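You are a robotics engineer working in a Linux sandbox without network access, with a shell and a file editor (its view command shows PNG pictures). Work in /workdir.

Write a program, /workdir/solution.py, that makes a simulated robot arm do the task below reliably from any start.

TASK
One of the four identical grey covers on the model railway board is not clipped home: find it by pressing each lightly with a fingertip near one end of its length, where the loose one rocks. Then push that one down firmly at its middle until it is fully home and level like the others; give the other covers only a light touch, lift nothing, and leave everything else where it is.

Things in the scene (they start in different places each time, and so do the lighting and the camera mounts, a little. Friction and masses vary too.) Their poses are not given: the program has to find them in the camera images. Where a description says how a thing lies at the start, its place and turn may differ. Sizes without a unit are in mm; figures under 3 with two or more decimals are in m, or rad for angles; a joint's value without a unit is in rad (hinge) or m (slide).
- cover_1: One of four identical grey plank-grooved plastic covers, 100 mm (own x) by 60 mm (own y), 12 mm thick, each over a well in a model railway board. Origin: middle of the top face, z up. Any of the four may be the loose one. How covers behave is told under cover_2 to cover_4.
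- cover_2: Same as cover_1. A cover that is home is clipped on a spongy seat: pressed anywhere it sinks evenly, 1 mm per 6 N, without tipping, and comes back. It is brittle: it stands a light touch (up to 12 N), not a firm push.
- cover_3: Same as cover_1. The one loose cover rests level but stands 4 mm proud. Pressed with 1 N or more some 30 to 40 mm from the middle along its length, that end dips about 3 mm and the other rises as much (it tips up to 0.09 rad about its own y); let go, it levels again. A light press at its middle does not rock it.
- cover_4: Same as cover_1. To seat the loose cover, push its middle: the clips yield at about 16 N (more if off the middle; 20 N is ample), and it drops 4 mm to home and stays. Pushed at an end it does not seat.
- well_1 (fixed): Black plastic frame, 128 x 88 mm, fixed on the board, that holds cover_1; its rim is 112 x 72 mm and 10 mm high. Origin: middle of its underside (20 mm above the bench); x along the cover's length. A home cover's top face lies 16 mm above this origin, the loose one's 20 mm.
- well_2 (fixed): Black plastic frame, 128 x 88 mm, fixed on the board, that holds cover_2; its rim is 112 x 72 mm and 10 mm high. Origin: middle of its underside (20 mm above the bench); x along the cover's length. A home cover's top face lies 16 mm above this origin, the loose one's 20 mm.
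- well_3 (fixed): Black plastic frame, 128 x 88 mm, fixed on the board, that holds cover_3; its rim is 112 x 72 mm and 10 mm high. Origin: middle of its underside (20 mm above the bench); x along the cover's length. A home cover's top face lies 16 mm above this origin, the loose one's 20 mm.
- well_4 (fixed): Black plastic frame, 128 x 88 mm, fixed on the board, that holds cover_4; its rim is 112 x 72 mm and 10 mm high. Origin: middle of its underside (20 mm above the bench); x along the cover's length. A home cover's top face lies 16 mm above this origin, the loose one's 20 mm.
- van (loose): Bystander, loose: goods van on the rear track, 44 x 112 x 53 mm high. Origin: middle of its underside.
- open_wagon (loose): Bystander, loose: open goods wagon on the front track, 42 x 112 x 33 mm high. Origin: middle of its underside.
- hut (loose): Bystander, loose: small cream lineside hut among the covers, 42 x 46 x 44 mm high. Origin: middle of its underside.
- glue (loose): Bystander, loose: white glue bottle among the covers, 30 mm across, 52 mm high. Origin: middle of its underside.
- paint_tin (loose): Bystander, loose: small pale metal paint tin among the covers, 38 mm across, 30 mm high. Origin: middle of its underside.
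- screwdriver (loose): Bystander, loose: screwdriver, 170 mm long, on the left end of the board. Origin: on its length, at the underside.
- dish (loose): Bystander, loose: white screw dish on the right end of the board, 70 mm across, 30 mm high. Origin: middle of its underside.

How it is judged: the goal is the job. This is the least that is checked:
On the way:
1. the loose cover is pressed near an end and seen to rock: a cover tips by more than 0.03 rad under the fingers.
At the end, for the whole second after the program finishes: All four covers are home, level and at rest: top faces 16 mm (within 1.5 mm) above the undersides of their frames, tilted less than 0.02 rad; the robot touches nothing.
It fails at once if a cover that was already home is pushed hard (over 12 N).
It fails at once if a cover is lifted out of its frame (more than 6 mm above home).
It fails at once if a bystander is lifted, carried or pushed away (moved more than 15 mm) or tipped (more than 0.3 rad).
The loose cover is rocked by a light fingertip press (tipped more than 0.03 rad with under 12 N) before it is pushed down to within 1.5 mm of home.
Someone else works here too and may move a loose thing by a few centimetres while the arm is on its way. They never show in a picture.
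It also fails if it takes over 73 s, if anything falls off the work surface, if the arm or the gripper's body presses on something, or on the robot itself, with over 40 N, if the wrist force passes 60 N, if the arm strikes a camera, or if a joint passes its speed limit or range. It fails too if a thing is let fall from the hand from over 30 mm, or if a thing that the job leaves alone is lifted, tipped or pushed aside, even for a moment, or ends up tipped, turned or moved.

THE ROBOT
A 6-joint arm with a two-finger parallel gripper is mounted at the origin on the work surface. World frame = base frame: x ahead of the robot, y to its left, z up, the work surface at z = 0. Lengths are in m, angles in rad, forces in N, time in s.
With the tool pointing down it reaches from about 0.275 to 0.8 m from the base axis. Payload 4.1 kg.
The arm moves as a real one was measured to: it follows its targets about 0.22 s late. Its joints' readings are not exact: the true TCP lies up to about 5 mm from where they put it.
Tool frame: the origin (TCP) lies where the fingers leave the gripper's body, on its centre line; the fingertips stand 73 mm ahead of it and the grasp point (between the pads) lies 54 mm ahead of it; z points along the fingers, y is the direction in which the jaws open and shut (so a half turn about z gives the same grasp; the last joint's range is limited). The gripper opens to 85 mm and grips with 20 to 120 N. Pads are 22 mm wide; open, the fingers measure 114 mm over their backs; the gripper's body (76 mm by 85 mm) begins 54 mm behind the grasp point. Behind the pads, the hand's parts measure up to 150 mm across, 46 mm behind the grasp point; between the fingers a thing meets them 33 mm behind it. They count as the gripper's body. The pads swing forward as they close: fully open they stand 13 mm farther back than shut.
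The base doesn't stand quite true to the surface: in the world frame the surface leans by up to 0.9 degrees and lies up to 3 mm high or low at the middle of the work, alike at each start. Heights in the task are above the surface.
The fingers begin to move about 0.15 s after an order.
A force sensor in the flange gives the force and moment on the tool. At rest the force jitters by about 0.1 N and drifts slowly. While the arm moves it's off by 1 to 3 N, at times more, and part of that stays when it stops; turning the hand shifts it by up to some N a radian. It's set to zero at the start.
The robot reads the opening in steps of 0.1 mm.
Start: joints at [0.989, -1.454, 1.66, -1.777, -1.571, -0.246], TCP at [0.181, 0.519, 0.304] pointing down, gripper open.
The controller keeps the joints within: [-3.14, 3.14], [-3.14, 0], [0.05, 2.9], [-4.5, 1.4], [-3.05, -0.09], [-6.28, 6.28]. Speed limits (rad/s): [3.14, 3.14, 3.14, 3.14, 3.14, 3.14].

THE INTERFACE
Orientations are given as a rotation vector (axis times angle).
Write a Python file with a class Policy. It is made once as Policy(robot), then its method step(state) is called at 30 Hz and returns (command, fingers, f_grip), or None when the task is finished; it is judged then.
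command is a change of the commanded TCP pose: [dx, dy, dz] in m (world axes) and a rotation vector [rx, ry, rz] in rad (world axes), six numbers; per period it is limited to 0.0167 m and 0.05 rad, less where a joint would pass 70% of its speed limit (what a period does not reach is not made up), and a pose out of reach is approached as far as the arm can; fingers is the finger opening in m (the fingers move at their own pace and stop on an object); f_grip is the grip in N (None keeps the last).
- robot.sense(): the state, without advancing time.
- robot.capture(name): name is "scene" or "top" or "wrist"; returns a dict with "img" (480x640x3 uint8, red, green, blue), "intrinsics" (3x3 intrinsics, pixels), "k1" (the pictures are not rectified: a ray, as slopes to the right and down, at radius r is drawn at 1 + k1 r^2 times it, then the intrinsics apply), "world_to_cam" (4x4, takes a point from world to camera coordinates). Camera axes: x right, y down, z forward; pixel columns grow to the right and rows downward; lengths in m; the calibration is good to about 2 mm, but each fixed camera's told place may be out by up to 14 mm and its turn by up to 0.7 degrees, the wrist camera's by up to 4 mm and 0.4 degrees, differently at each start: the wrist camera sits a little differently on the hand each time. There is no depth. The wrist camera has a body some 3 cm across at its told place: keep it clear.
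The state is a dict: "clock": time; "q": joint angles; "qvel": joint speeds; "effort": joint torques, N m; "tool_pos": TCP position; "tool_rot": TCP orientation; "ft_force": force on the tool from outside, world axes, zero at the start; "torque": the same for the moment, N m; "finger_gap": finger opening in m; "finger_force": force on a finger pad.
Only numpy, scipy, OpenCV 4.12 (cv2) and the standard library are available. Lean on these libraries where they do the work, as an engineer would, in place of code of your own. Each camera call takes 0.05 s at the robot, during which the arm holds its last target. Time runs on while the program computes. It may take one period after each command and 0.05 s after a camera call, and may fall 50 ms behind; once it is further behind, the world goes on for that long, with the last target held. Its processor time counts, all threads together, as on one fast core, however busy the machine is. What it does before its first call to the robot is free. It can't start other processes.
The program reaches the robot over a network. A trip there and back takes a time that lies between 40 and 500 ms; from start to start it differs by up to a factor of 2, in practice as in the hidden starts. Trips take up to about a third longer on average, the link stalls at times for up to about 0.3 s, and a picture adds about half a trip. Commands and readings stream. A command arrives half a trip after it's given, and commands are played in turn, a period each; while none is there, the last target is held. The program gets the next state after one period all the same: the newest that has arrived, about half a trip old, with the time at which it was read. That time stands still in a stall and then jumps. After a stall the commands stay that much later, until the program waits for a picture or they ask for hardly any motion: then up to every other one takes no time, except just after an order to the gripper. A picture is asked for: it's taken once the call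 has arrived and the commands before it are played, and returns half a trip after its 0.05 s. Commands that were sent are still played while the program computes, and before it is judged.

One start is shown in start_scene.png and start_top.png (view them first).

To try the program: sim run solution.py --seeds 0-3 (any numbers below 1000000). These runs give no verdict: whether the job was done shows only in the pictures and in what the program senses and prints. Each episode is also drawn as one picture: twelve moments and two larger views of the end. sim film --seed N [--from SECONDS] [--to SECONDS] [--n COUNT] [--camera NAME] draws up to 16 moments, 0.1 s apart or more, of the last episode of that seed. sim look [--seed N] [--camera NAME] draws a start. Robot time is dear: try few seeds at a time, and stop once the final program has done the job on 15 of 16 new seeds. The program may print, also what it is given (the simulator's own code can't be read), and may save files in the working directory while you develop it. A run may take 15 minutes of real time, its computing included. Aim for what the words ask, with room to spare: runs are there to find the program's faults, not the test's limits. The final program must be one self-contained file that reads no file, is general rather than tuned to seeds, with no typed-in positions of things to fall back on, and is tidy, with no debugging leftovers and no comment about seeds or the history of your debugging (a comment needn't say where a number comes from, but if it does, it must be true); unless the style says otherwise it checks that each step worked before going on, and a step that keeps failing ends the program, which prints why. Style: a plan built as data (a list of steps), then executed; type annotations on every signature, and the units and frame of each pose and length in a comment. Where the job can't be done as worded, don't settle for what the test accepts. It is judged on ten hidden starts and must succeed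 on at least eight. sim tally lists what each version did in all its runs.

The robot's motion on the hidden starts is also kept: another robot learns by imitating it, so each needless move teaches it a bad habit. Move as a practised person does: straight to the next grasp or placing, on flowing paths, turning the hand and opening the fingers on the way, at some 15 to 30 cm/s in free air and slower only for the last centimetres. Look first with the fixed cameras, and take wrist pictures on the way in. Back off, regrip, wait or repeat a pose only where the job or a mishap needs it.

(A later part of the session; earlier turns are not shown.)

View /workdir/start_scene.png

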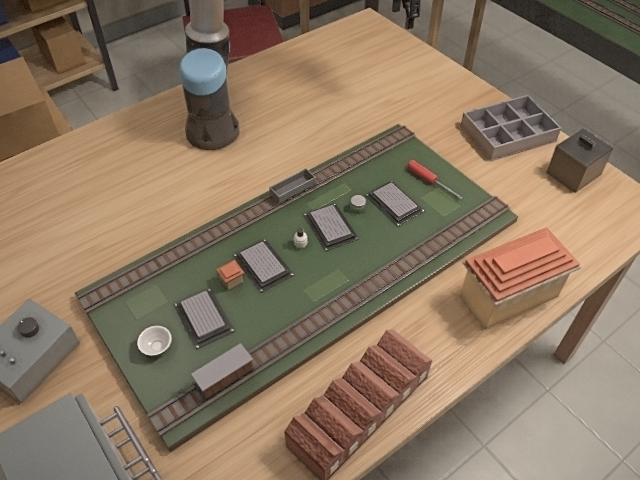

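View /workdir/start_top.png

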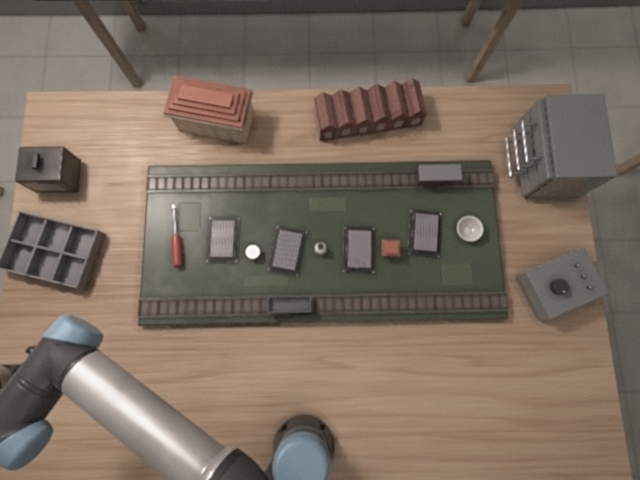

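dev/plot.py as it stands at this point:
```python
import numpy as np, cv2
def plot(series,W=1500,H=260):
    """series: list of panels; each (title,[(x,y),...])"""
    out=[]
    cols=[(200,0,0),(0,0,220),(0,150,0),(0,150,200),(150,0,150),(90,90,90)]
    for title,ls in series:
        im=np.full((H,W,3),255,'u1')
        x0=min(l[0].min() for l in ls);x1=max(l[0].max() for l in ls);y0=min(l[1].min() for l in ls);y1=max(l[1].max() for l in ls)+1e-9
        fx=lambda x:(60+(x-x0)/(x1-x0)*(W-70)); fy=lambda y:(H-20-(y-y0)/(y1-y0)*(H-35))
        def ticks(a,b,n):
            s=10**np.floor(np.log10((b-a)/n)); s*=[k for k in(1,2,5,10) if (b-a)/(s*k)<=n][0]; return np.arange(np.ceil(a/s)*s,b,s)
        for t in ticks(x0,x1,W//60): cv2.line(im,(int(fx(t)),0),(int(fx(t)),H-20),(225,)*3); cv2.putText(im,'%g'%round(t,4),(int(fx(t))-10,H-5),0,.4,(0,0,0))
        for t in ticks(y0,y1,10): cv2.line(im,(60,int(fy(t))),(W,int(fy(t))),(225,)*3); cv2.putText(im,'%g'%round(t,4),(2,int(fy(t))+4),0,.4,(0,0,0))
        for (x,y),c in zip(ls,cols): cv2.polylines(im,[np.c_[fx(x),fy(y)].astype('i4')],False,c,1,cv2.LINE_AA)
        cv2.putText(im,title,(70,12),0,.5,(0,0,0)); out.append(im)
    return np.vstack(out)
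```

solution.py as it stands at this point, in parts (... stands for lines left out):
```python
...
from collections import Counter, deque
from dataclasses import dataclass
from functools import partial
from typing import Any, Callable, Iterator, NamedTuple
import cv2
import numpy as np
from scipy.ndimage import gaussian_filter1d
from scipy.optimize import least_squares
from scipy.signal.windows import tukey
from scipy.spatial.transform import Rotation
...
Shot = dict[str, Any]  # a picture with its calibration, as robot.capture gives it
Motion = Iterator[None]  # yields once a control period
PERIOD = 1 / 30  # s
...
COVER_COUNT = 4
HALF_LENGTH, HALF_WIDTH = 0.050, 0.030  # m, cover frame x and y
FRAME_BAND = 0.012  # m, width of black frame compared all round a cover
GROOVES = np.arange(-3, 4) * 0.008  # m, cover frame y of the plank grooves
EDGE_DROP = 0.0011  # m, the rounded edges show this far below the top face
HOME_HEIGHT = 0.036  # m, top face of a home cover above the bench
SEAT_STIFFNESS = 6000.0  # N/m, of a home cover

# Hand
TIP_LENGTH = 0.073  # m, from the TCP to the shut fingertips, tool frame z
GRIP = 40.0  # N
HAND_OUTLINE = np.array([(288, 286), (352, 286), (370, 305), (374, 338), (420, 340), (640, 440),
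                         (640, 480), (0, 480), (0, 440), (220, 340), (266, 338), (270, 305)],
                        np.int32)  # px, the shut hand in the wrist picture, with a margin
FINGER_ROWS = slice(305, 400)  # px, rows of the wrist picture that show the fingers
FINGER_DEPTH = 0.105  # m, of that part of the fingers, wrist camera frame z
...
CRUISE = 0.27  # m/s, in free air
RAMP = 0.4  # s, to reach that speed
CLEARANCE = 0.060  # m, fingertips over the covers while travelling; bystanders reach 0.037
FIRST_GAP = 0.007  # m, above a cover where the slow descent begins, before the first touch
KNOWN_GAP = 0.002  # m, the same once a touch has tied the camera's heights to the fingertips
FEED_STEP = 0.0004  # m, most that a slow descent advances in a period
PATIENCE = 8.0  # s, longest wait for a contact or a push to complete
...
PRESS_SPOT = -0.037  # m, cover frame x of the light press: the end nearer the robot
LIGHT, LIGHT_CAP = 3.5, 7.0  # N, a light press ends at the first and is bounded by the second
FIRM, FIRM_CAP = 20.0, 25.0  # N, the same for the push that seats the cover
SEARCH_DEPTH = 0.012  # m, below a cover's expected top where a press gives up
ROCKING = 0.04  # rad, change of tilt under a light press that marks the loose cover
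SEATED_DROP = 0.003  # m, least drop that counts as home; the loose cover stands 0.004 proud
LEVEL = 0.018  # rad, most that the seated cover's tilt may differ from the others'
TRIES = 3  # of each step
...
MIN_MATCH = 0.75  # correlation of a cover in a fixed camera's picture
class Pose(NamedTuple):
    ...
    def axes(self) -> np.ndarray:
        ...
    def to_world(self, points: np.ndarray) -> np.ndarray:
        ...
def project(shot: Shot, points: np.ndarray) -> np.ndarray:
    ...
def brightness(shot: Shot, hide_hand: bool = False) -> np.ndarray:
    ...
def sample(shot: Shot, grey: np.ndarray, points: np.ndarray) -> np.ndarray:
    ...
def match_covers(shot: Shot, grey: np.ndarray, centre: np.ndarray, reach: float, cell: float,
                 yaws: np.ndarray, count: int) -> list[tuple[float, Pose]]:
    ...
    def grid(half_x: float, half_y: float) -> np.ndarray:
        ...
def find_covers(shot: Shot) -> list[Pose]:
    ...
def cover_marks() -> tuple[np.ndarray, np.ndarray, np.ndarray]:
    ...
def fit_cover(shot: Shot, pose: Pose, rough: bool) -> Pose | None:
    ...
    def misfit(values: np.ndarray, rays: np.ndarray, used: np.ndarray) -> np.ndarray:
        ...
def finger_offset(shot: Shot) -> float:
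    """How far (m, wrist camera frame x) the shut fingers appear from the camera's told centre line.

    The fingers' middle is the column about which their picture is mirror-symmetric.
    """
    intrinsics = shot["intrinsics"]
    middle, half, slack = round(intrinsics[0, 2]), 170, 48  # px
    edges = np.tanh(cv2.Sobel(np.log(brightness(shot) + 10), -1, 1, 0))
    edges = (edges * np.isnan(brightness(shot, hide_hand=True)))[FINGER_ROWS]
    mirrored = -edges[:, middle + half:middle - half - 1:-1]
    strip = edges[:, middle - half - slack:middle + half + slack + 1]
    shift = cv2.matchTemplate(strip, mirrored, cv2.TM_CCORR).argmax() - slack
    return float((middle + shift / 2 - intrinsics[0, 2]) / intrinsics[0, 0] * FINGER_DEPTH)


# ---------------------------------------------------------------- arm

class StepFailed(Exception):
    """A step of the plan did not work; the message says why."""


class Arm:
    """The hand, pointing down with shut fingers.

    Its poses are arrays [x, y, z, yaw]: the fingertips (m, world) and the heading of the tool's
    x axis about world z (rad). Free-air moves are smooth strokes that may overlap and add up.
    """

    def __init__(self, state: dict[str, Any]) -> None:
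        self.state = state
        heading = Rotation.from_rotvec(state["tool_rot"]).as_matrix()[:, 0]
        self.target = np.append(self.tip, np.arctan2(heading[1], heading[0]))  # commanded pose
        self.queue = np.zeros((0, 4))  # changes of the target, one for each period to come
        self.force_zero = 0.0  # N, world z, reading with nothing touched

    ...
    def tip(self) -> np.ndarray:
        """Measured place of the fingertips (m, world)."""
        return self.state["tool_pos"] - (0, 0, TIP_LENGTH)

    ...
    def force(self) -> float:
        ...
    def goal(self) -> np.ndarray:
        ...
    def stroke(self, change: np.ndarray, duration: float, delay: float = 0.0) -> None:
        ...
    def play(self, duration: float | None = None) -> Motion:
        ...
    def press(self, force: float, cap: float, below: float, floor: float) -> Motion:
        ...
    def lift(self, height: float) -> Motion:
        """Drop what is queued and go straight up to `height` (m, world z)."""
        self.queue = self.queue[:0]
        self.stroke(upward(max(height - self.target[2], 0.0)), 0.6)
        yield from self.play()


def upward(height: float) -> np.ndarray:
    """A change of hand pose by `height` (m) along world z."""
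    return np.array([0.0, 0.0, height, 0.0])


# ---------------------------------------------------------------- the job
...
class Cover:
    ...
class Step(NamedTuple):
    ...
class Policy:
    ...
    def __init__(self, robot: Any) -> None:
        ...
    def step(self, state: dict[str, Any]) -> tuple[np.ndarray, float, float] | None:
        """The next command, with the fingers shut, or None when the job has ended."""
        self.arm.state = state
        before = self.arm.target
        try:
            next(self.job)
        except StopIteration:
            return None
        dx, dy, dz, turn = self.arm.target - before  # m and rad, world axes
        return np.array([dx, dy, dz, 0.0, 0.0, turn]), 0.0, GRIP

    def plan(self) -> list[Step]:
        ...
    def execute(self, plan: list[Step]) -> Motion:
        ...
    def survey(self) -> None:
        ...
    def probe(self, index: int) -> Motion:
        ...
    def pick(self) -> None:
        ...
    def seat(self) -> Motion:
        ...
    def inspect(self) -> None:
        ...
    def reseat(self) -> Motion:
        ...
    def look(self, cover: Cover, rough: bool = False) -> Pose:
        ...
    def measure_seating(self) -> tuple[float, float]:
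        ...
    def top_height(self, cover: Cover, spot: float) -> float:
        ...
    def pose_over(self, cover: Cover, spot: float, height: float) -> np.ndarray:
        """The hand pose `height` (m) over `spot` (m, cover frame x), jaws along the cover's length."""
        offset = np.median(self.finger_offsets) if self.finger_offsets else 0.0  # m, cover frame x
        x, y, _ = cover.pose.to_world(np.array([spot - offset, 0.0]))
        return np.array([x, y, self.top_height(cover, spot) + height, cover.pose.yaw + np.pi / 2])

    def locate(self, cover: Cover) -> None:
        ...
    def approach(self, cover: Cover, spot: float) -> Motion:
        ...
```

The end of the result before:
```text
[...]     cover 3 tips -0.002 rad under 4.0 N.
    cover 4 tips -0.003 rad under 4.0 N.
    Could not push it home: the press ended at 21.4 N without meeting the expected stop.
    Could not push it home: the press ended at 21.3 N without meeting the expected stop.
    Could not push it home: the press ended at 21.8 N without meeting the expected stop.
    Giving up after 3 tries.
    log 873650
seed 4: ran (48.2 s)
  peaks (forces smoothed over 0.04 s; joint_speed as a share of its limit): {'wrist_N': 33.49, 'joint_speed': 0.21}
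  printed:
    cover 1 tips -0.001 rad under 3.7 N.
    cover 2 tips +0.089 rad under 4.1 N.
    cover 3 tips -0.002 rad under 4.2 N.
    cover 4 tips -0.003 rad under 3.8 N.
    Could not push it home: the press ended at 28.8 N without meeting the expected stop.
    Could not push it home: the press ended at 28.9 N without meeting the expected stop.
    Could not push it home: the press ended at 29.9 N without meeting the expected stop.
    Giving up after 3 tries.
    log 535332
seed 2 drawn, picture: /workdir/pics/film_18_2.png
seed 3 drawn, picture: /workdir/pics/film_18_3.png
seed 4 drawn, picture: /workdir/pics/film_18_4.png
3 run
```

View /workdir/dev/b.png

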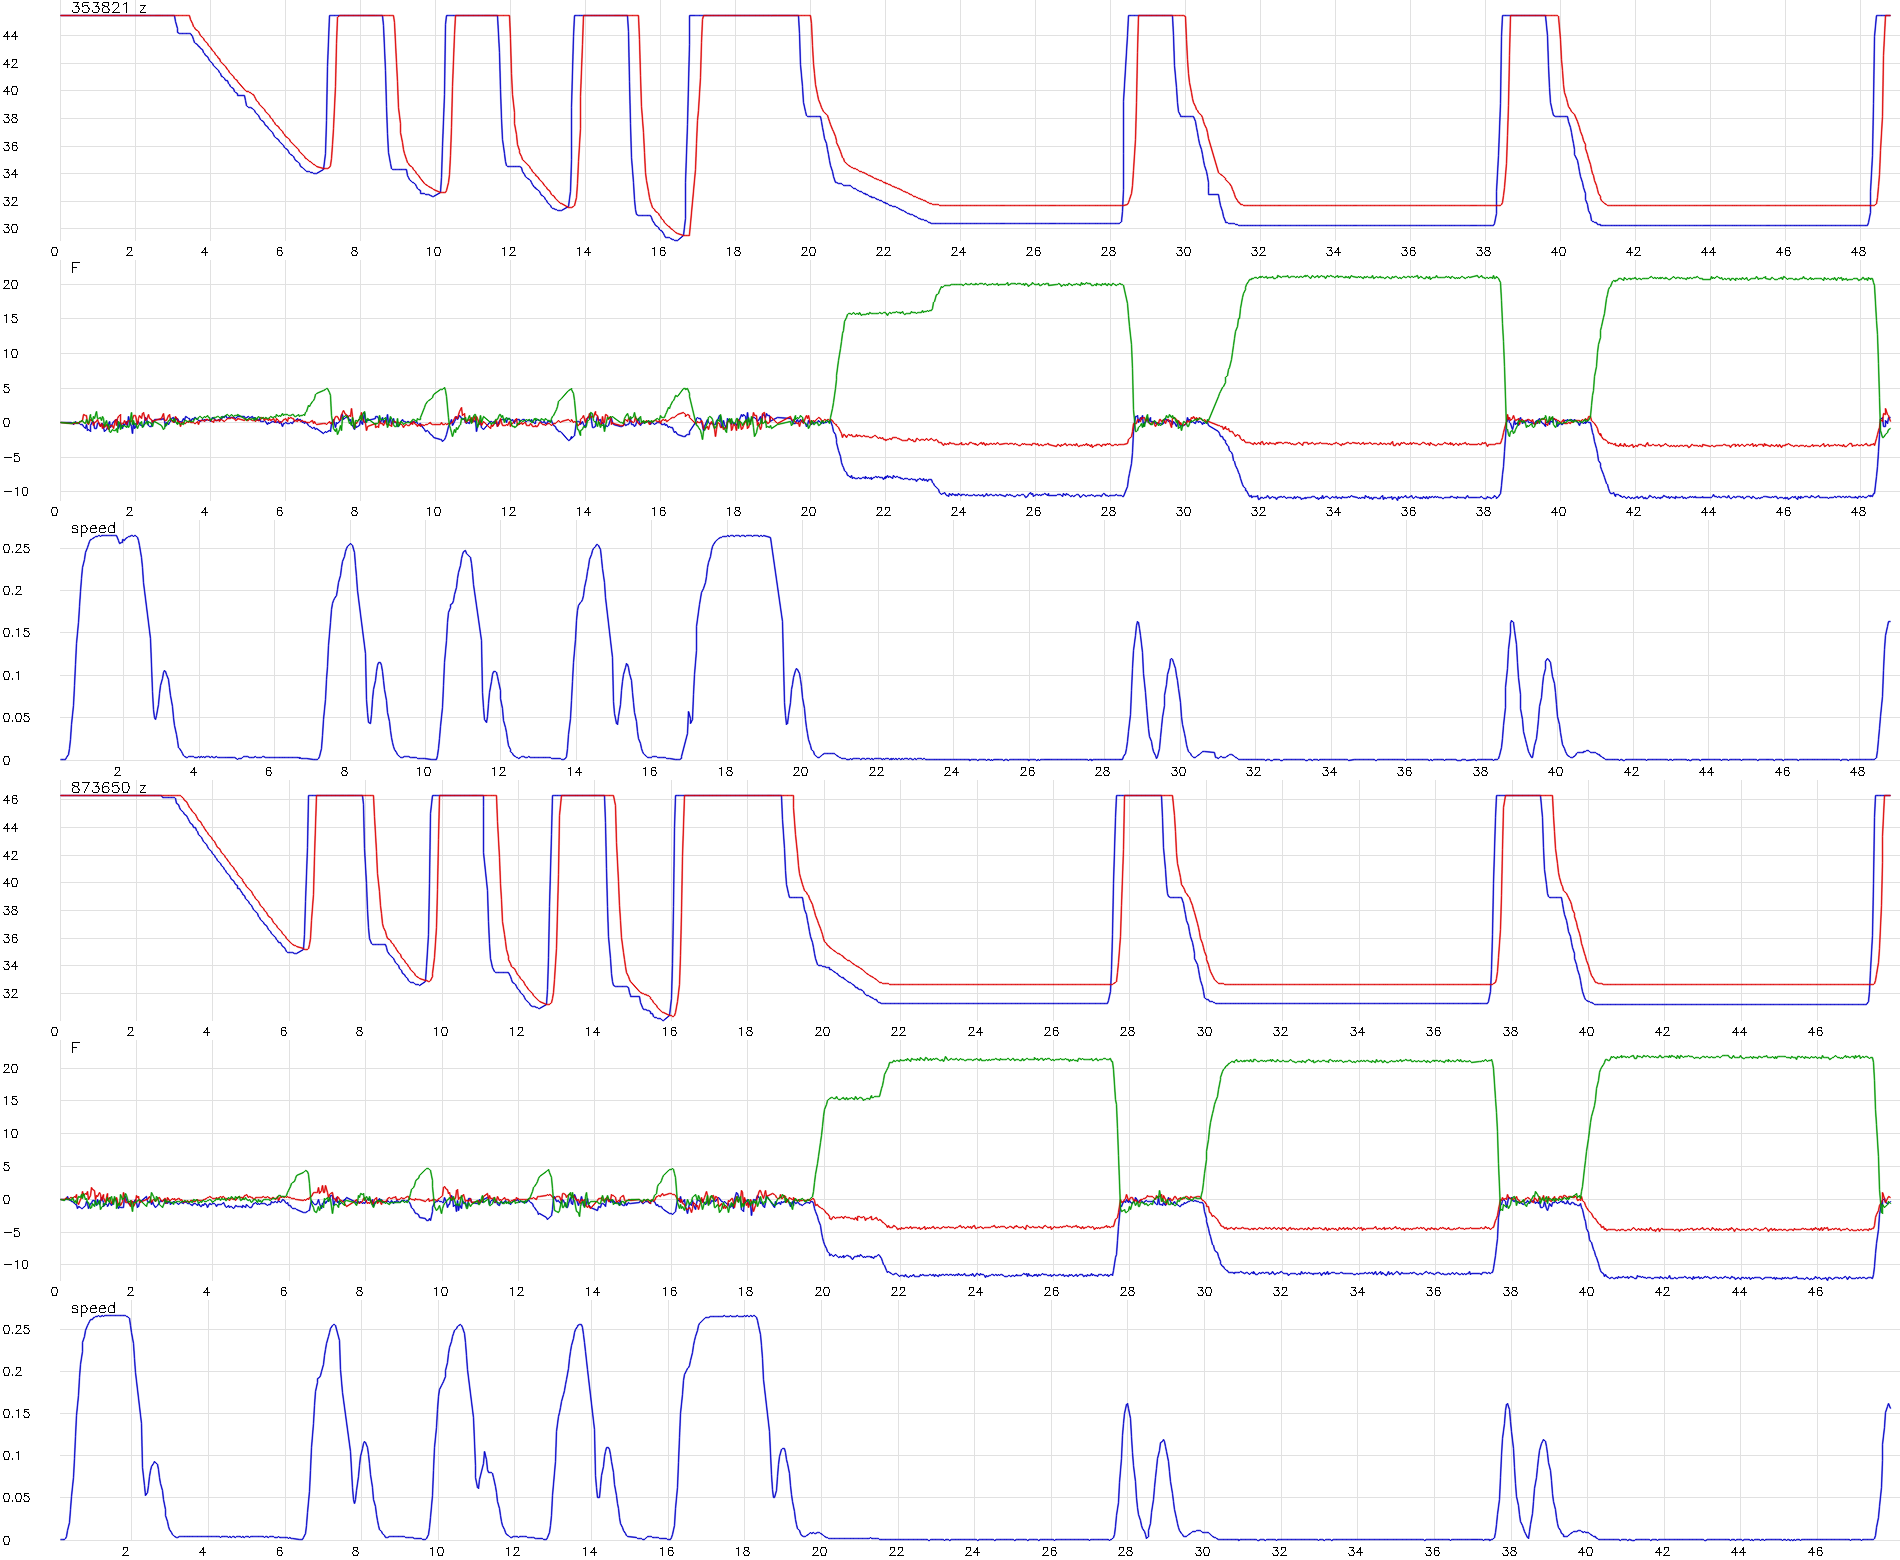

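```bash
cd /workdir; cat > dev/t4.py <<'E'
import sys,pickle,numpy as np,cv2
from plot import plot
P=[]
for tag in sys.argv[1:]:
    L,sh=pickle.load(open(f'/workdir/dev/L_{tag}.pkl','rb')); t=L[:,0]
    low=L[:,6]<.040; e=np.flatnonzero(np.diff(np.r_[0,low,0])).reshape(-1,2)
    P.append((tag+' probes',[(L[a:b,6]*1e3,L[a:b,9]) for a,b in e[:4]]))
    P.append((tag+' pushes',[(L[a:b,6]*1e3,L[a:b,9]) for a,b in e[4:]]))
    print(tag,[np.round(L[b-12,4:6],4) for a,b in e])
cv2.imwrite('/workdir/dev/b.png',plot(P,1500,300))
E
python3 dev/t4.py 353821 873650 535332; sim film --seed 2 --from 19.5 --to 30 --n 8 --camera wrist
```

View /workdir/dev/b.png

```text
353821 [array([0.5717, 0.2652]), array([0.5383, 0.0935]), array([ 0.5287, -0.0847]), array([ 0.548 , -0.2657]), array([0.6076, 0.2686]), array([0.6076, 0.2686]), array([0.6076, 0.2686])]
873650 [array([0.5302, 0.3076]), array([0.538 , 0.1407]), array([ 0.5559, -0.0528]), array([ 0.517 , -0.2293]), array([0.5658, 0.316 ]), array([0.5658, 0.316 ]), array([0.5658, 0.316 ])]
535332 [array([0.5243, 0.3134]), array([0.4918, 0.1341]), array([ 0.5183, -0.0479]), array([ 0.5019, -0.2375]), array([0.5281, 0.132 ]), array([0.5281, 0.132 ]), array([0.5281, 0.132 ])]
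picture: /workdir/pics/part_0_2.png
```

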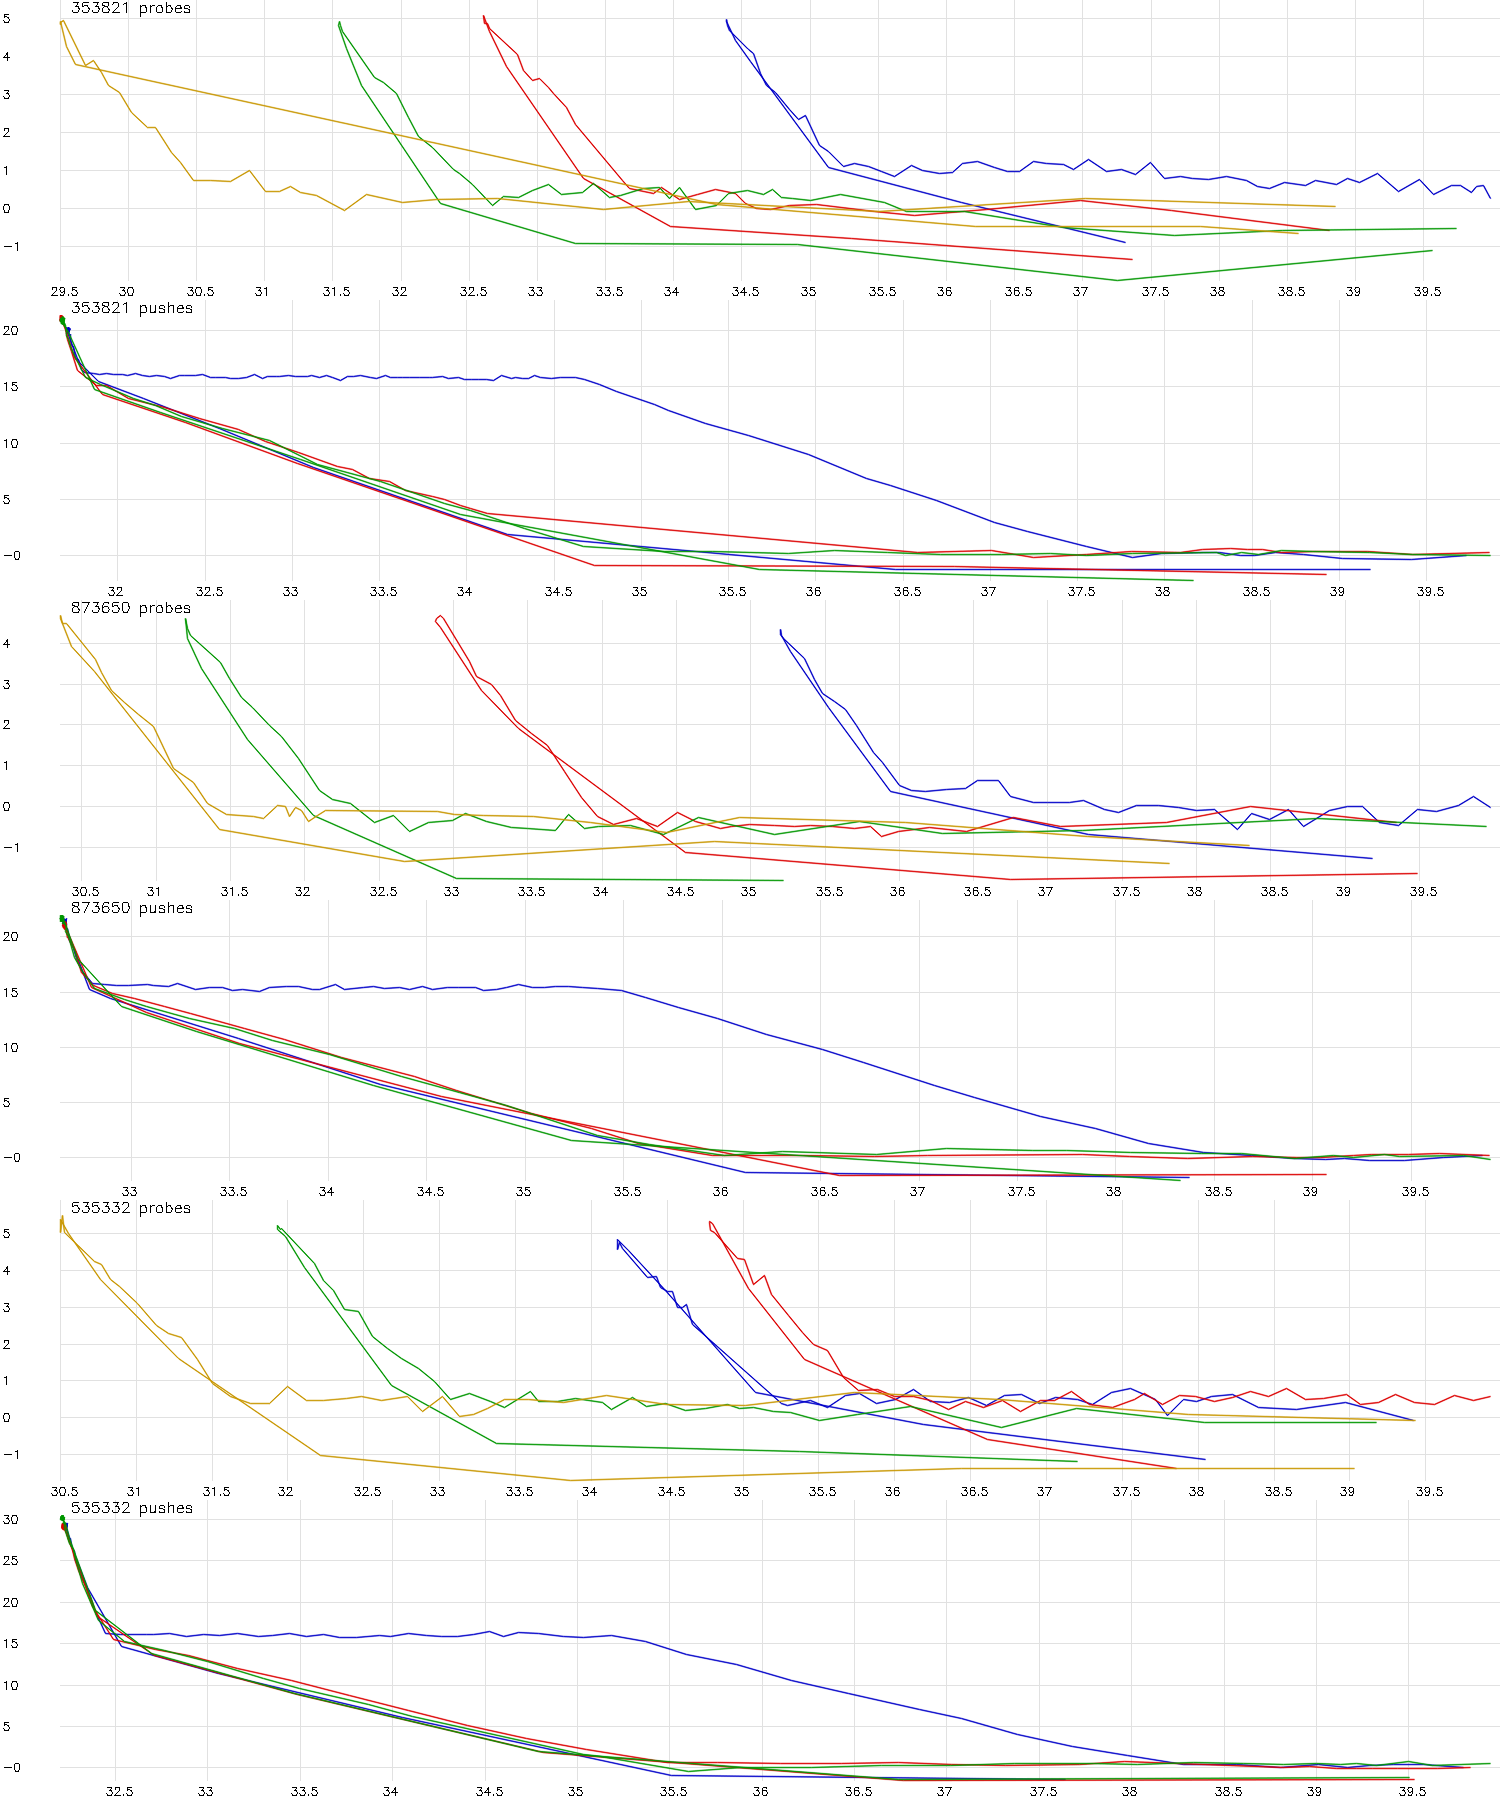

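```bash
cd /workdir; cat > dev/exp1.py <<'E'

_Q = Policy
class Policy(_Q):
    def plan(s):
        p = super().plan()
        return [p[0], p[1], p[2], Step('x', s.exp)]
    def rep(s, tag):
        st = s.arm.state
        try: p = np.round(s.look(s.loose), 4)
        except StepFailed: p = None
        print(tag, 't %.1f' % st['clock'], 'tip', np.round(s.arm.tip*1e3, 2), 'tgt', np.round(s.arm.target[:3]*1e3, 2), 'F', np.round(st['ft_force'], 1), 'T', np.round(st['torque'], 3), 'rot', np.round(Rotation.from_rotvec(st['tool_rot']).as_matrix()[:, 2], 4), p)
    def wait(s, n):
        for _ in range(n): yield
    def exp(s):
        s.pick(); a = s.arm
        print([np.round(c.pose, 4) for c in s.covers[:2]])
        yield from s.approach(s.loose, 0.0); s.pushed = True
        top = s.top_height(s.loose, 0.0)
        yield from s.wait(12); s.rep('hover'); f0 = a.state['ft_force'].copy()
        yield from a.press(19, 28, top, top - .012)
        yield from s.wait(12); s.rep('pushed')
        for i in range(60):
            f = a.state['ft_force'] - f0
            a.target = a.target + np.r_[np.clip(f[:2] * 6e-6, -1e-4, 1e-4), np.clip((f[2] - 22) * 4e-6, -1e-4, 1e-4), 0]
            yield
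            if i % 20 == 19: s.rep('null')
        yield from a.lift(top + .002); yield from s.wait(12); s.rep('released')
        yield from a.press(3.5, 7, top, top - .012)
        yield from s.wait(12); s.rep('retouch')
        yield from a.lift(top + CLEARANCE); s.rep('up')
E
cat solution.py dev/exp1.py dev/tail.py > dev/logged.py; sim run dev/logged.py --seeds 4 | tee dev/out.txt;  python3 dev/t4.py $(awk '/^    log/{print $2}' dev/out.txt) 2>&1 | tail -1
```

```text
seed 4: ran (20.33 s, 0.07 s of it while the program computed)
  peaks (forces smoothed over 0.04 s; joint_speed as a share of its limit): {'wrist_N': 42.57, 'joint_speed': 0.21}
  printed:
    cover 1 tips -0.002 rad under 3.8 N.
    cover 2 tips +0.090 rad under 4.0 N.
    [array([0.5611, 0.3157, 0.0301, 0.0637, 0.0159]), array([ 0.5286,  0.132 ,  0.0337, -0.0566,  0.0175])]
    hover t 10.3 tip [528.21 131.91  40.49] tgt [528.21 131.9   40.02] F [ 0.8 -0.5  0.5] T [-0.006 -0.019  0.006] rot [-1.e-04  0.e+00 -1.e+00] [ 0.5281  0.1318  0.034  -0.0541  0.0097]
    pushed t 12.2 tip [528.41 131.98  32.1 ] tgt [528.21 131.9   30.41] F [-18.6  -1.8  37.5] T [-4.180e-01  5.253e+00  5.000e-03] rot [ 2.2e-03 -4.0e-04 -1.0e+00] [ 0.5281  0.1318  0.0282 -0.0547 -0.0137]
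    null t 13.1 tip [527.8  131.91  32.32] tgt [526.73 131.83  31.07] F [-1.4  0.4 18. ] T [0.156 0.579 0.009] rot [ 3.4e-03  1.0e-04 -1.0e+00] [ 0.5279  0.1318  0.0283 -0.0539 -0.0141]
    null t 13.9 tip [527.65 131.98  32.27] tgt [526.75 131.96  30.66] F [-0.6  0.4 20.9] T [0.155 0.445 0.014] rot [ 4.2e-03  1.0e-04 -1.0e+00] [ 0.5278  0.1319  0.0282 -0.0539 -0.0142]
    null t 14.7 tip [527.59 132.01  32.24] tgt [526.53 132.01  30.61] F [-0.  -0.1 21.3] T [0.012 0.235 0.007] rot [ 0.0046  0.     -1.    ] [ 0.5278  0.1319  0.0282 -0.0541 -0.0141]
    released t 15.8 tip [526.55 132.02  39.91] tgt [526.53 132.01  40.02] F [ 0.6 -0.4  0.1] T [-0.007 -0.021  0.004] rot [ 1.e-04 -0.e+00 -1.e+00] [ 0.528   0.1319  0.0312 -0.0539  0.0093]
    retouch t 18.1 tip [526.56 132.04  34.37] tgt [526.53 132.01  34.12] F [-1.3 -0.4  5.3] T [-0.024  0.635  0.019] rot [ 4.e-04 -0.e+00 -1.e+00] [ 0.528   0.1319  0.0302 -0.0537 -0.0149]
    up t 18.9 tip [526.91 132.01  70.84] tgt [526.53 132.01  98.02] F [ 1.1 -0.7 -1.1] T [-0.002 -0.025  0.009] rot [-1.e-04 -0.e+00 -1.e+00] [ 0.528   0.1319  0.0309 -0.0535  0.0093]
    Done.
    log 535332
seed 4 drawn, picture: /workdir/pics/film_19_4.png
1 run
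ValueError: min() iterable argument is empty
```

```bash
cd /workdir; python3 - <<'E'
s=open('solution.py').read()
s=s.replace('''    Its poses are arrays [x, y, z, yaw]: the fingertips (m, world) and the heading of the tool's
    x axis about world z (rad). Free-air moves are smooth strokes that may overlap and add up.''','''    Its poses are arrays [x, y, z, yaw, pitch]: the fingertips (m, world), the heading of the tool's
    x axis about world z (rad) and the lean from straight down about that axis (rad). Free-air
    moves are smooth strokes that may overlap and add up.''')
s=s.replace("np.append(self.tip, np.arctan2(heading[1], heading[0]))","np.r_[self.tip, np.arctan2(heading[1], heading[0]), 0.0]")
s=s.replace("np.zeros((0, 4))","np.zeros((0, 5))").replace("np.array([0.0, 0.0, height, 0.0])","np.array([0.0, 0.0, height, 0.0, 0.0])")
s=s.replace('''        return self.state["tool_pos"] - (0, 0, TIP_LENGTH)''','''        return self.state["tool_pos"] + Rotation.from_rotvec(self.state["tool_rot"]).apply(TIP)''')
s=s.replace("TIP_LENGTH = 0.073  # m, from the TCP to the shut fingertips, tool frame z","TIP = np.array([0.0, 0.0, 0.073])  # m, the shut fingertips, tool frame")
s=s.replace('''def upward(''','''def command_between(old: np.ndarray, new: np.ndarray) -> np.ndarray:
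    """The change of TCP pose (m and rotation vector in rad, world axes) between two hand poses."""
    before, after = (Rotation.from_euler("ZX", [pose[3], np.pi + pose[4]]) for pose in (old, new))
    shift = (new[:3] - after.apply(TIP)) - (old[:3] - before.apply(TIP))
    return np.r_[shift, (after * before.inv()).as_rotvec()]


def upward(''')
s=s.replace('''        dx, dy, dz, turn = self.arm.target - before  # m and rad, world axes
        return np.array([dx, dy, dz, 0.0, 0.0, turn]), 0.0, GRIP''','''        return command_between(before, self.arm.target), 0.0, GRIP''')
s=s.replace("cover.pose.yaw + np.pi / 2])","cover.pose.yaw + np.pi / 2,\n                         cover.pose.tilt])")
open('solution.py','w').write(s)
e=open('dev/exp1.py').read()
e=e[:e.index("        yield from a.press(19")]+'''        for pitch, off in ((0, 0), (0.025, 0), (0.025, 0.008)):
            g = s.pose_over(s.loose, off, .002); g[4] += pitch
            a.stroke(g - a.goal, .5); yield from a.play(); yield from s.wait(10)
            print('pitch', pitch, 'off', off)
            yield from a.press(3.5, 7, top + .005, top - .012)
            yield from s.wait(8); s.rep('touch')
            for i in range(200):
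                a.target = a.target + upward(-.0001); yield
                if a.force > 19.5: break
            yield from s.wait(12); s.rep('pushed')
            yield from a.lift(top + .002); yield from s.wait(12); s.rep('released')
        yield from a.lift(top + CLEARANCE); s.rep('up')
'''
open('dev/exp2.py','w').write(e)
E
cat solution.py dev/exp2.py dev/tail.py > dev/logged.py; sim run dev/logged.py --seeds 4 | tee dev/out.txt
cat > dev/t5.py <<'E'
import sys,pickle,numpy as np,cv2
from plot import plot
P=[]
for tag in sys.argv[1:]:
    L,sh=pickle.load(open(f'/workdir/dev/L_{tag}.pkl','rb')); t=L[:,0]
    m=(L[:,6]<.041)&(t>t[np.argmax(L[:,9]>10)]-2)
    P.append((tag+' F(z)',[(L[m,6]*1e3,L[m,9])]))
    P.append((tag+' F(t)',[(t[m],L[m,7+i]) for i in range(3)]))
cv2.imwrite('/workdir/dev/b.png',plot(P,1500,350))
E
python3 dev/t5.py 535332
```

View /workdir/dev/b.png

```text
seed 4: ran (30.27 s, 0.08 s of it while the program computed)
  peaks (forces smoothed over 0.04 s; joint_speed as a share of its limit): {'wrist_N': 36.4, 'joint_speed': 0.21}
  printed:
    cover 1 tips +0.000 rad under 4.0 N.
    cover 2 tips +0.090 rad under 3.7 N.
    [array([0.5611, 0.3157, 0.0302, 0.0636, 0.0161]), array([ 0.5286,  0.132 ,  0.0337, -0.0565,  0.0173])]
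    hover t 10.4 tip [528.08 131.97  40.57] tgt [528.09 131.97  40.14] F [ 0.7 -0.6  0.6] T [-0.013 -0.041  0.007] rot [-1.250e-02  7.000e-04 -9.999e-01] [ 0.5281  0.1318  0.034  -0.0543  0.0125]
    pitch 0 off 0
    touch t 12.6 tip [528.16 131.98  37.06] tgt [528.09 131.97  36.74] F [-1.6 -0.3  6.1] T [-0.021  0.695  0.014] rot [-1.190e-02  7.000e-04 -9.999e-01] [ 0.5281  0.1318  0.033  -0.0542  0.0022]
    pushed t 15.1 tip [528.39 132.02  32.18] tgt [528.09 131.97  30.74] F [-15.1  -1.8  31.9] T [-0.33   4.451  0.007] rot [-1.040e-02  4.000e-04 -9.999e-01] [ 0.528   0.1318  0.0283 -0.0538 -0.0076]
    released t 16.3 tip [528.11 131.97  40.02] tgt [528.09 131.97  40.14] F [ 0.4 -0.5 -0.8] T [-0.006 -0.024 -0.002] rot [-1.220e-02  7.000e-04 -9.999e-01] [ 0.5281  0.1318  0.0312 -0.0546  0.0134]
    pitch 0.025 off 0
    touch t 19.2 tip [528.15 131.98  34.43] tgt [528.09 131.97  34.15] F [-1.3 -0.9  5.3] T [-0.037  0.551  0.012] rot [-0.0369  0.0021 -0.9993] [ 0.5279  0.1319  0.0304 -0.0545  0.0267]
    pushed t 20.9 tip [528.42 132.    32.19] tgt [528.09 131.97  30.75] F [-13.8  -1.5  30.8] T [-0.325  4.227  0.025] rot [-0.0354  0.0018 -0.9994] [ 0.5277  0.1318  0.0281 -0.0519  0.0139]
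    released t 22.0 tip [528.12 131.97  40.03] tgt [528.09 131.97  40.14] F [ 1.3  0.1 -0.2] T [-0.004 -0.092  0.01 ] rot [-0.0372  0.0021 -0.9993] [ 0.5279  0.1319  0.0312 -0.0538  0.0102]
    pitch 0.025 off 0.008
    touch t 25.1 tip [536.14 131.54  34.12] tgt [536.08 131.52  33.84] F [-1.2 -0.3  4.8] T [-0.022  0.535  0.012] rot [-0.0369  0.0021 -0.9993] [ 0.5278  0.1318  0.0304 -0.0539  0.0382]
    pushed t 26.9 tip [536.4  131.55  31.8 ] tgt [536.08 131.52  30.24] F [-14.8  -1.7  32.5] T [-0.328  4.568  0.035] rot [-0.0353  0.0018 -0.9994] [ 0.5278  0.1319  0.0284 -0.0544  0.0387]
    released t 28.0 tip [536.1  131.53  40.02] tgt [536.08 131.52  40.14] F [ 0.7 -0.4 -0.1] T [-0.019 -0.079  0.003] rot [-0.0372  0.0021 -0.9993] [ 0.5279  0.1318  0.0312 -0.0546  0.0121]
    up t 28.7 tip [536.22 131.52  66.73] tgt [536.08 131.52  98.14] F [ 1.3 -1.2 -0. ] T [-0.003 -0.082  0.009] rot [-0.0378  0.0021 -0.9993] [ 0.5276  0.1319  0.0311 -0.0492 -0.0043]
    Done.
    log 535332
seed 4 drawn, picture: /workdir/pics/film_20_4.png
1 run
```

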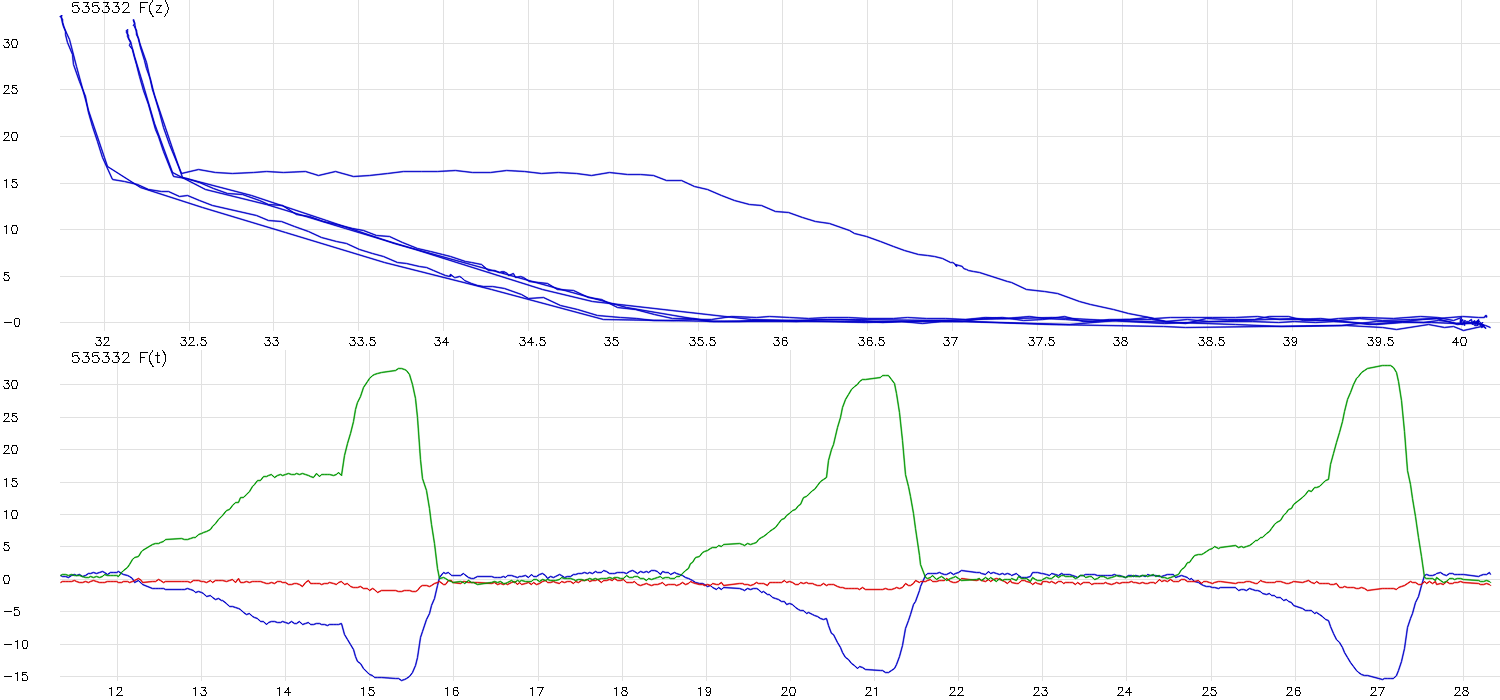

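```bash
cd /workdir; python3 - <<'E'
e=open('dev/exp1.py').read()
e=e[:e.index("        yield from a.press(19")]+'''        def gauge(tag):
            g = s.pose_over(s.loose, 0, .001)
            a.stroke(g - a.goal, .4); yield from a.play(); yield from s.wait(8)
            s.rep(tag)
        def slow(F, step=.00012):
            for i in range(250):
                a.target = a.target + upward(-step); yield
                if a.force > F: break
            yield from s.wait(10); s.rep('  pushed')
            yield from a.lift(top + .001)
        yield from gauge('start')
        # brisk push to a fixed depth
        a.stroke(upward(.012), .3); yield from a.play(); yield from s.wait(8)
        a.stroke(upward(.0310 - a.target[2]), .1); yield from a.play(); yield from s.wait(15); s.rep('  pushed')
        yield from a.lift(top + .001); yield from gauge('brisk')
        for dy in (.018, -.018):
            a.stroke(np.array([0, dy, 0, 0, 0]), .4); yield from a.play(); yield from s.wait(8)
            yield from slow(17.5); yield from gauge('side %g' % dy)
        yield from slow(30); yield from gauge('hard')
        yield from a.lift(top + CLEARANCE); s.rep('up')
'''
open('dev/exp3.py','w').write(e)
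E
cat solution.py dev/exp3.py dev/tail.py > dev/logged.py; sim run dev/logged.py --seeds 4 | tee dev/out.txt; python3 dev/t5.py 535332
```

View /workdir/dev/b.png

```text
seed 4: ran (30.63 s, 0.08 s of it while the program computed)
  peaks (forces smoothed over 0.04 s; joint_speed as a share of its limit): {'wrist_N': 55.12, 'joint_speed': 0.21}
  printed:
    cover 1 tips +0.000 rad under 4.0 N.
    cover 2 tips +0.090 rad under 3.7 N.
    [array([0.5611, 0.3157, 0.0302, 0.0636, 0.0161]), array([ 0.5286,  0.132 ,  0.0337, -0.0565,  0.0173])]
    hover t 10.4 tip [528.08 131.97  40.57] tgt [528.09 131.97  40.14] F [ 0.7 -0.6  0.6] T [-0.013 -0.041  0.007] rot [-1.250e-02  7.000e-04 -9.999e-01] [ 0.5281  0.1318  0.034  -0.0543  0.0125]
    start t 11.2 tip [528.08 131.97  39.23] tgt [528.09 131.97  39.14] F [ 0.9 -0.4  0.7] T [-0.008 -0.044  0.004] rot [-1.230e-02  7.000e-04 -9.999e-01] [ 0.5281  0.1318  0.0339 -0.0549  0.0131]
      pushed t 12.5 tip [528.29 132.01  32.43] tgt [528.09 131.97  31.  ] F [-6.7 -0.5 16.1] T [-0.095  2.047  0.01 ] rot [-1.130e-02  6.000e-04 -9.999e-01] [ 5.280e-01  1.318e-01  2.830e-02 -5.520e-02  3.000e-04]
    brisk t 13.9 tip [528.09 131.97  39.14] tgt [528.09 131.97  39.14] F [ 1.  -0.  -0.2] T [ 0.006 -0.041  0.011] rot [-1.230e-02  7.000e-04 -9.999e-01] [ 0.528   0.1319  0.0312 -0.0544  0.0118]
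      pushed t 17.5 tip [528.54 150.09  31.93] tgt [528.09 149.97  30.26] F [-14.1  -1.3  32.4] T [-0.353  4.077 -0.067] rot [-1.000e-02  6.000e-04 -9.999e-01] None
    side 0.018 t 18.9 tip [528.11 133.66  39.14] tgt [528.09 131.97  39.14] F [ 0.7 -0.5  0.1] T [-0.029 -0.04   0.007] rot [-1.230e-02  7.000e-04 -9.999e-01] [ 0.5281  0.1318  0.0312 -0.0549  0.0135]
      pushed t 22.5 tip [528.52 113.93  31.86] tgt [528.09 113.97  30.38] F [-13.6  -1.5  31.2] T [-0.306  3.96   0.082] rot [-1.020e-02  2.000e-04 -9.999e-01] [ 0.528   0.132   0.0285 -0.0562  0.0095]
    side -0.018 t 23.9 tip [528.1  130.27  39.14] tgt [528.09 131.97  39.14] F [ 1.  -0.4  0.1] T [ 0.008 -0.039  0.002] rot [-1.230e-02  7.000e-04 -9.999e-01] [ 0.528   0.1319  0.0312 -0.0538  0.0089]
      pushed t 27.0 tip [528.59 132.01  31.93] tgt [528.09 131.97  29.66] F [-23.6  -2.2  47.4] T [-0.564  6.635  0.008] rot [-9.4e-03  2.0e-04 -1.0e+00] [ 0.5279  0.1319  0.0282 -0.054  -0.0107]
    hard t 28.4 tip [528.09 131.97  39.14] tgt [528.09 131.97  39.14] F [ 0.9 -0.7 -0.3] T [-0.016 -0.032  0.   ] rot [-1.230e-02  7.000e-04 -9.999e-01] [ 0.528   0.1319  0.0311 -0.054   0.0105]
    up t 29.2 tip [528.45 131.97  75.39] tgt [528.09 131.97  98.14] F [0.9 0.  0.3] T [-0.007 -0.038  0.005] rot [-1.230e-02  7.000e-04 -9.999e-01] [ 0.528   0.1319  0.031  -0.0545  0.0144]
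    Done.
    log 535332
seed 4 drawn, picture: /workdir/pics/film_21_4.png
1 run
```

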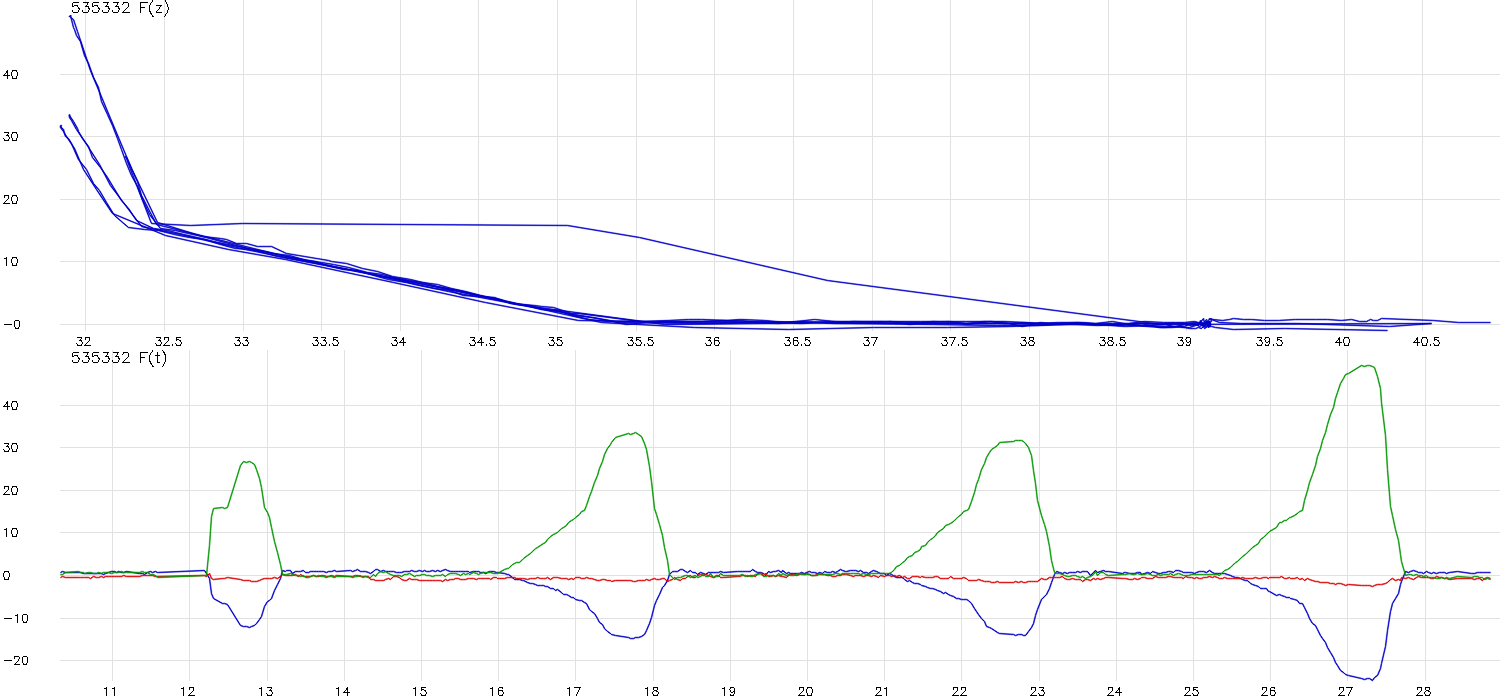

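```bash
cd /workdir; cat > dev/t6.py <<'E'
import sys; sys.path.insert(0,'/workdir')
import pickle,numpy as np,cv2
from solution import *
def rise(c,p):
    g=brightness(c); eye=np.linalg.inv(c['world_to_cam'])[:3,3]; pts=[]
    lv=Pose(p.x,p.y,p.z-.014,p.yaw,0.0)
    for sx in(-1,1):
        ctr=np.array([sx*.0585,.039])
        for r in (.005,.0035,.0035):
            G=np.moveaxis(np.mgrid[-25:26,-25:26],0,-1)*r/25; v=sample(c,g,lv.to_world(ctr+G))
            m=np.linalg.norm(G,axis=-1)<=r; lo=np.percentile(v[m],20);hi=np.percentile(v[m],92)
            w=np.clip((v-lo)/(hi-lo)*4-1.5,0,1)*m; ctr=ctr+(G*w[...,None]).sum((0,1))/w.sum()
        pts.append(lv.to_world(ctr))
    k=.118/np.linalg.norm(pts[0]-pts[1]); mid=eye+((pts[0]+pts[1])/2-eye)*k
    return (p.z-mid[2])*1e3
if __name__=='__main__':
  for t in sys.argv[1:]:
    sh=pickle.load(open(f'/workdir/dev/L_{t}.pkl','rb'))[1]
    G=sorted(find_covers(sh[0][2]),key=lambda p:-p.y); out=[]
    for n,_,c in sh[1:]:
        eye=np.linalg.inv(c['world_to_cam'])[:3,3]
        j=np.argmin([abs(g.y+.07-eye[1]) for g in G]); p=fit_cover(c,G[j],True)
        if p is None: continue
        G[j]=p; out.append('%d%s:%.1f'%(j+1,'^' if eye[2]>.2 else 'v',rise(c,p)))
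    print(t,' '.join(out))
E
python3 dev/t6.py 427492 577880 353821 873650 535332
```

```text
427492 1^:10.9 1v:10.8 2^:9.7 2v:10.3 3^:14.6 3v:14.5 4^:9.9 4v:10.5 3^:13.5 3v:9.7 3^:11.7
577880 1^:11.1 1v:10.2 2^:9.7 2v:10.0 3^:13.8 3v:13.9 4^:9.9 4v:10.4 3^:13.4 3v:9.5 3^:11.3
353821 1^:14.3 1v:14.5 2^:9.9 2v:10.2 3^:10.7 3v:10.5 4^:9.6 4v:10.2 1^:13.5
873650 1^:13.6 1v:14.3 2^:10.8 2v:11.2 3^:10.7 3v:10.9 4^:10.4 4v:10.8 1^:13.3
535332 1^:9.6 1v:9.9 2^:13.3 2v:13.5 2^:13.2 2v:13.3 2v:13.3 2v:7.9 2v:10.5 2v:10.5 2v:8.2 2v:10.6 2v:7.9 2v:10.5 2^:10.2
```

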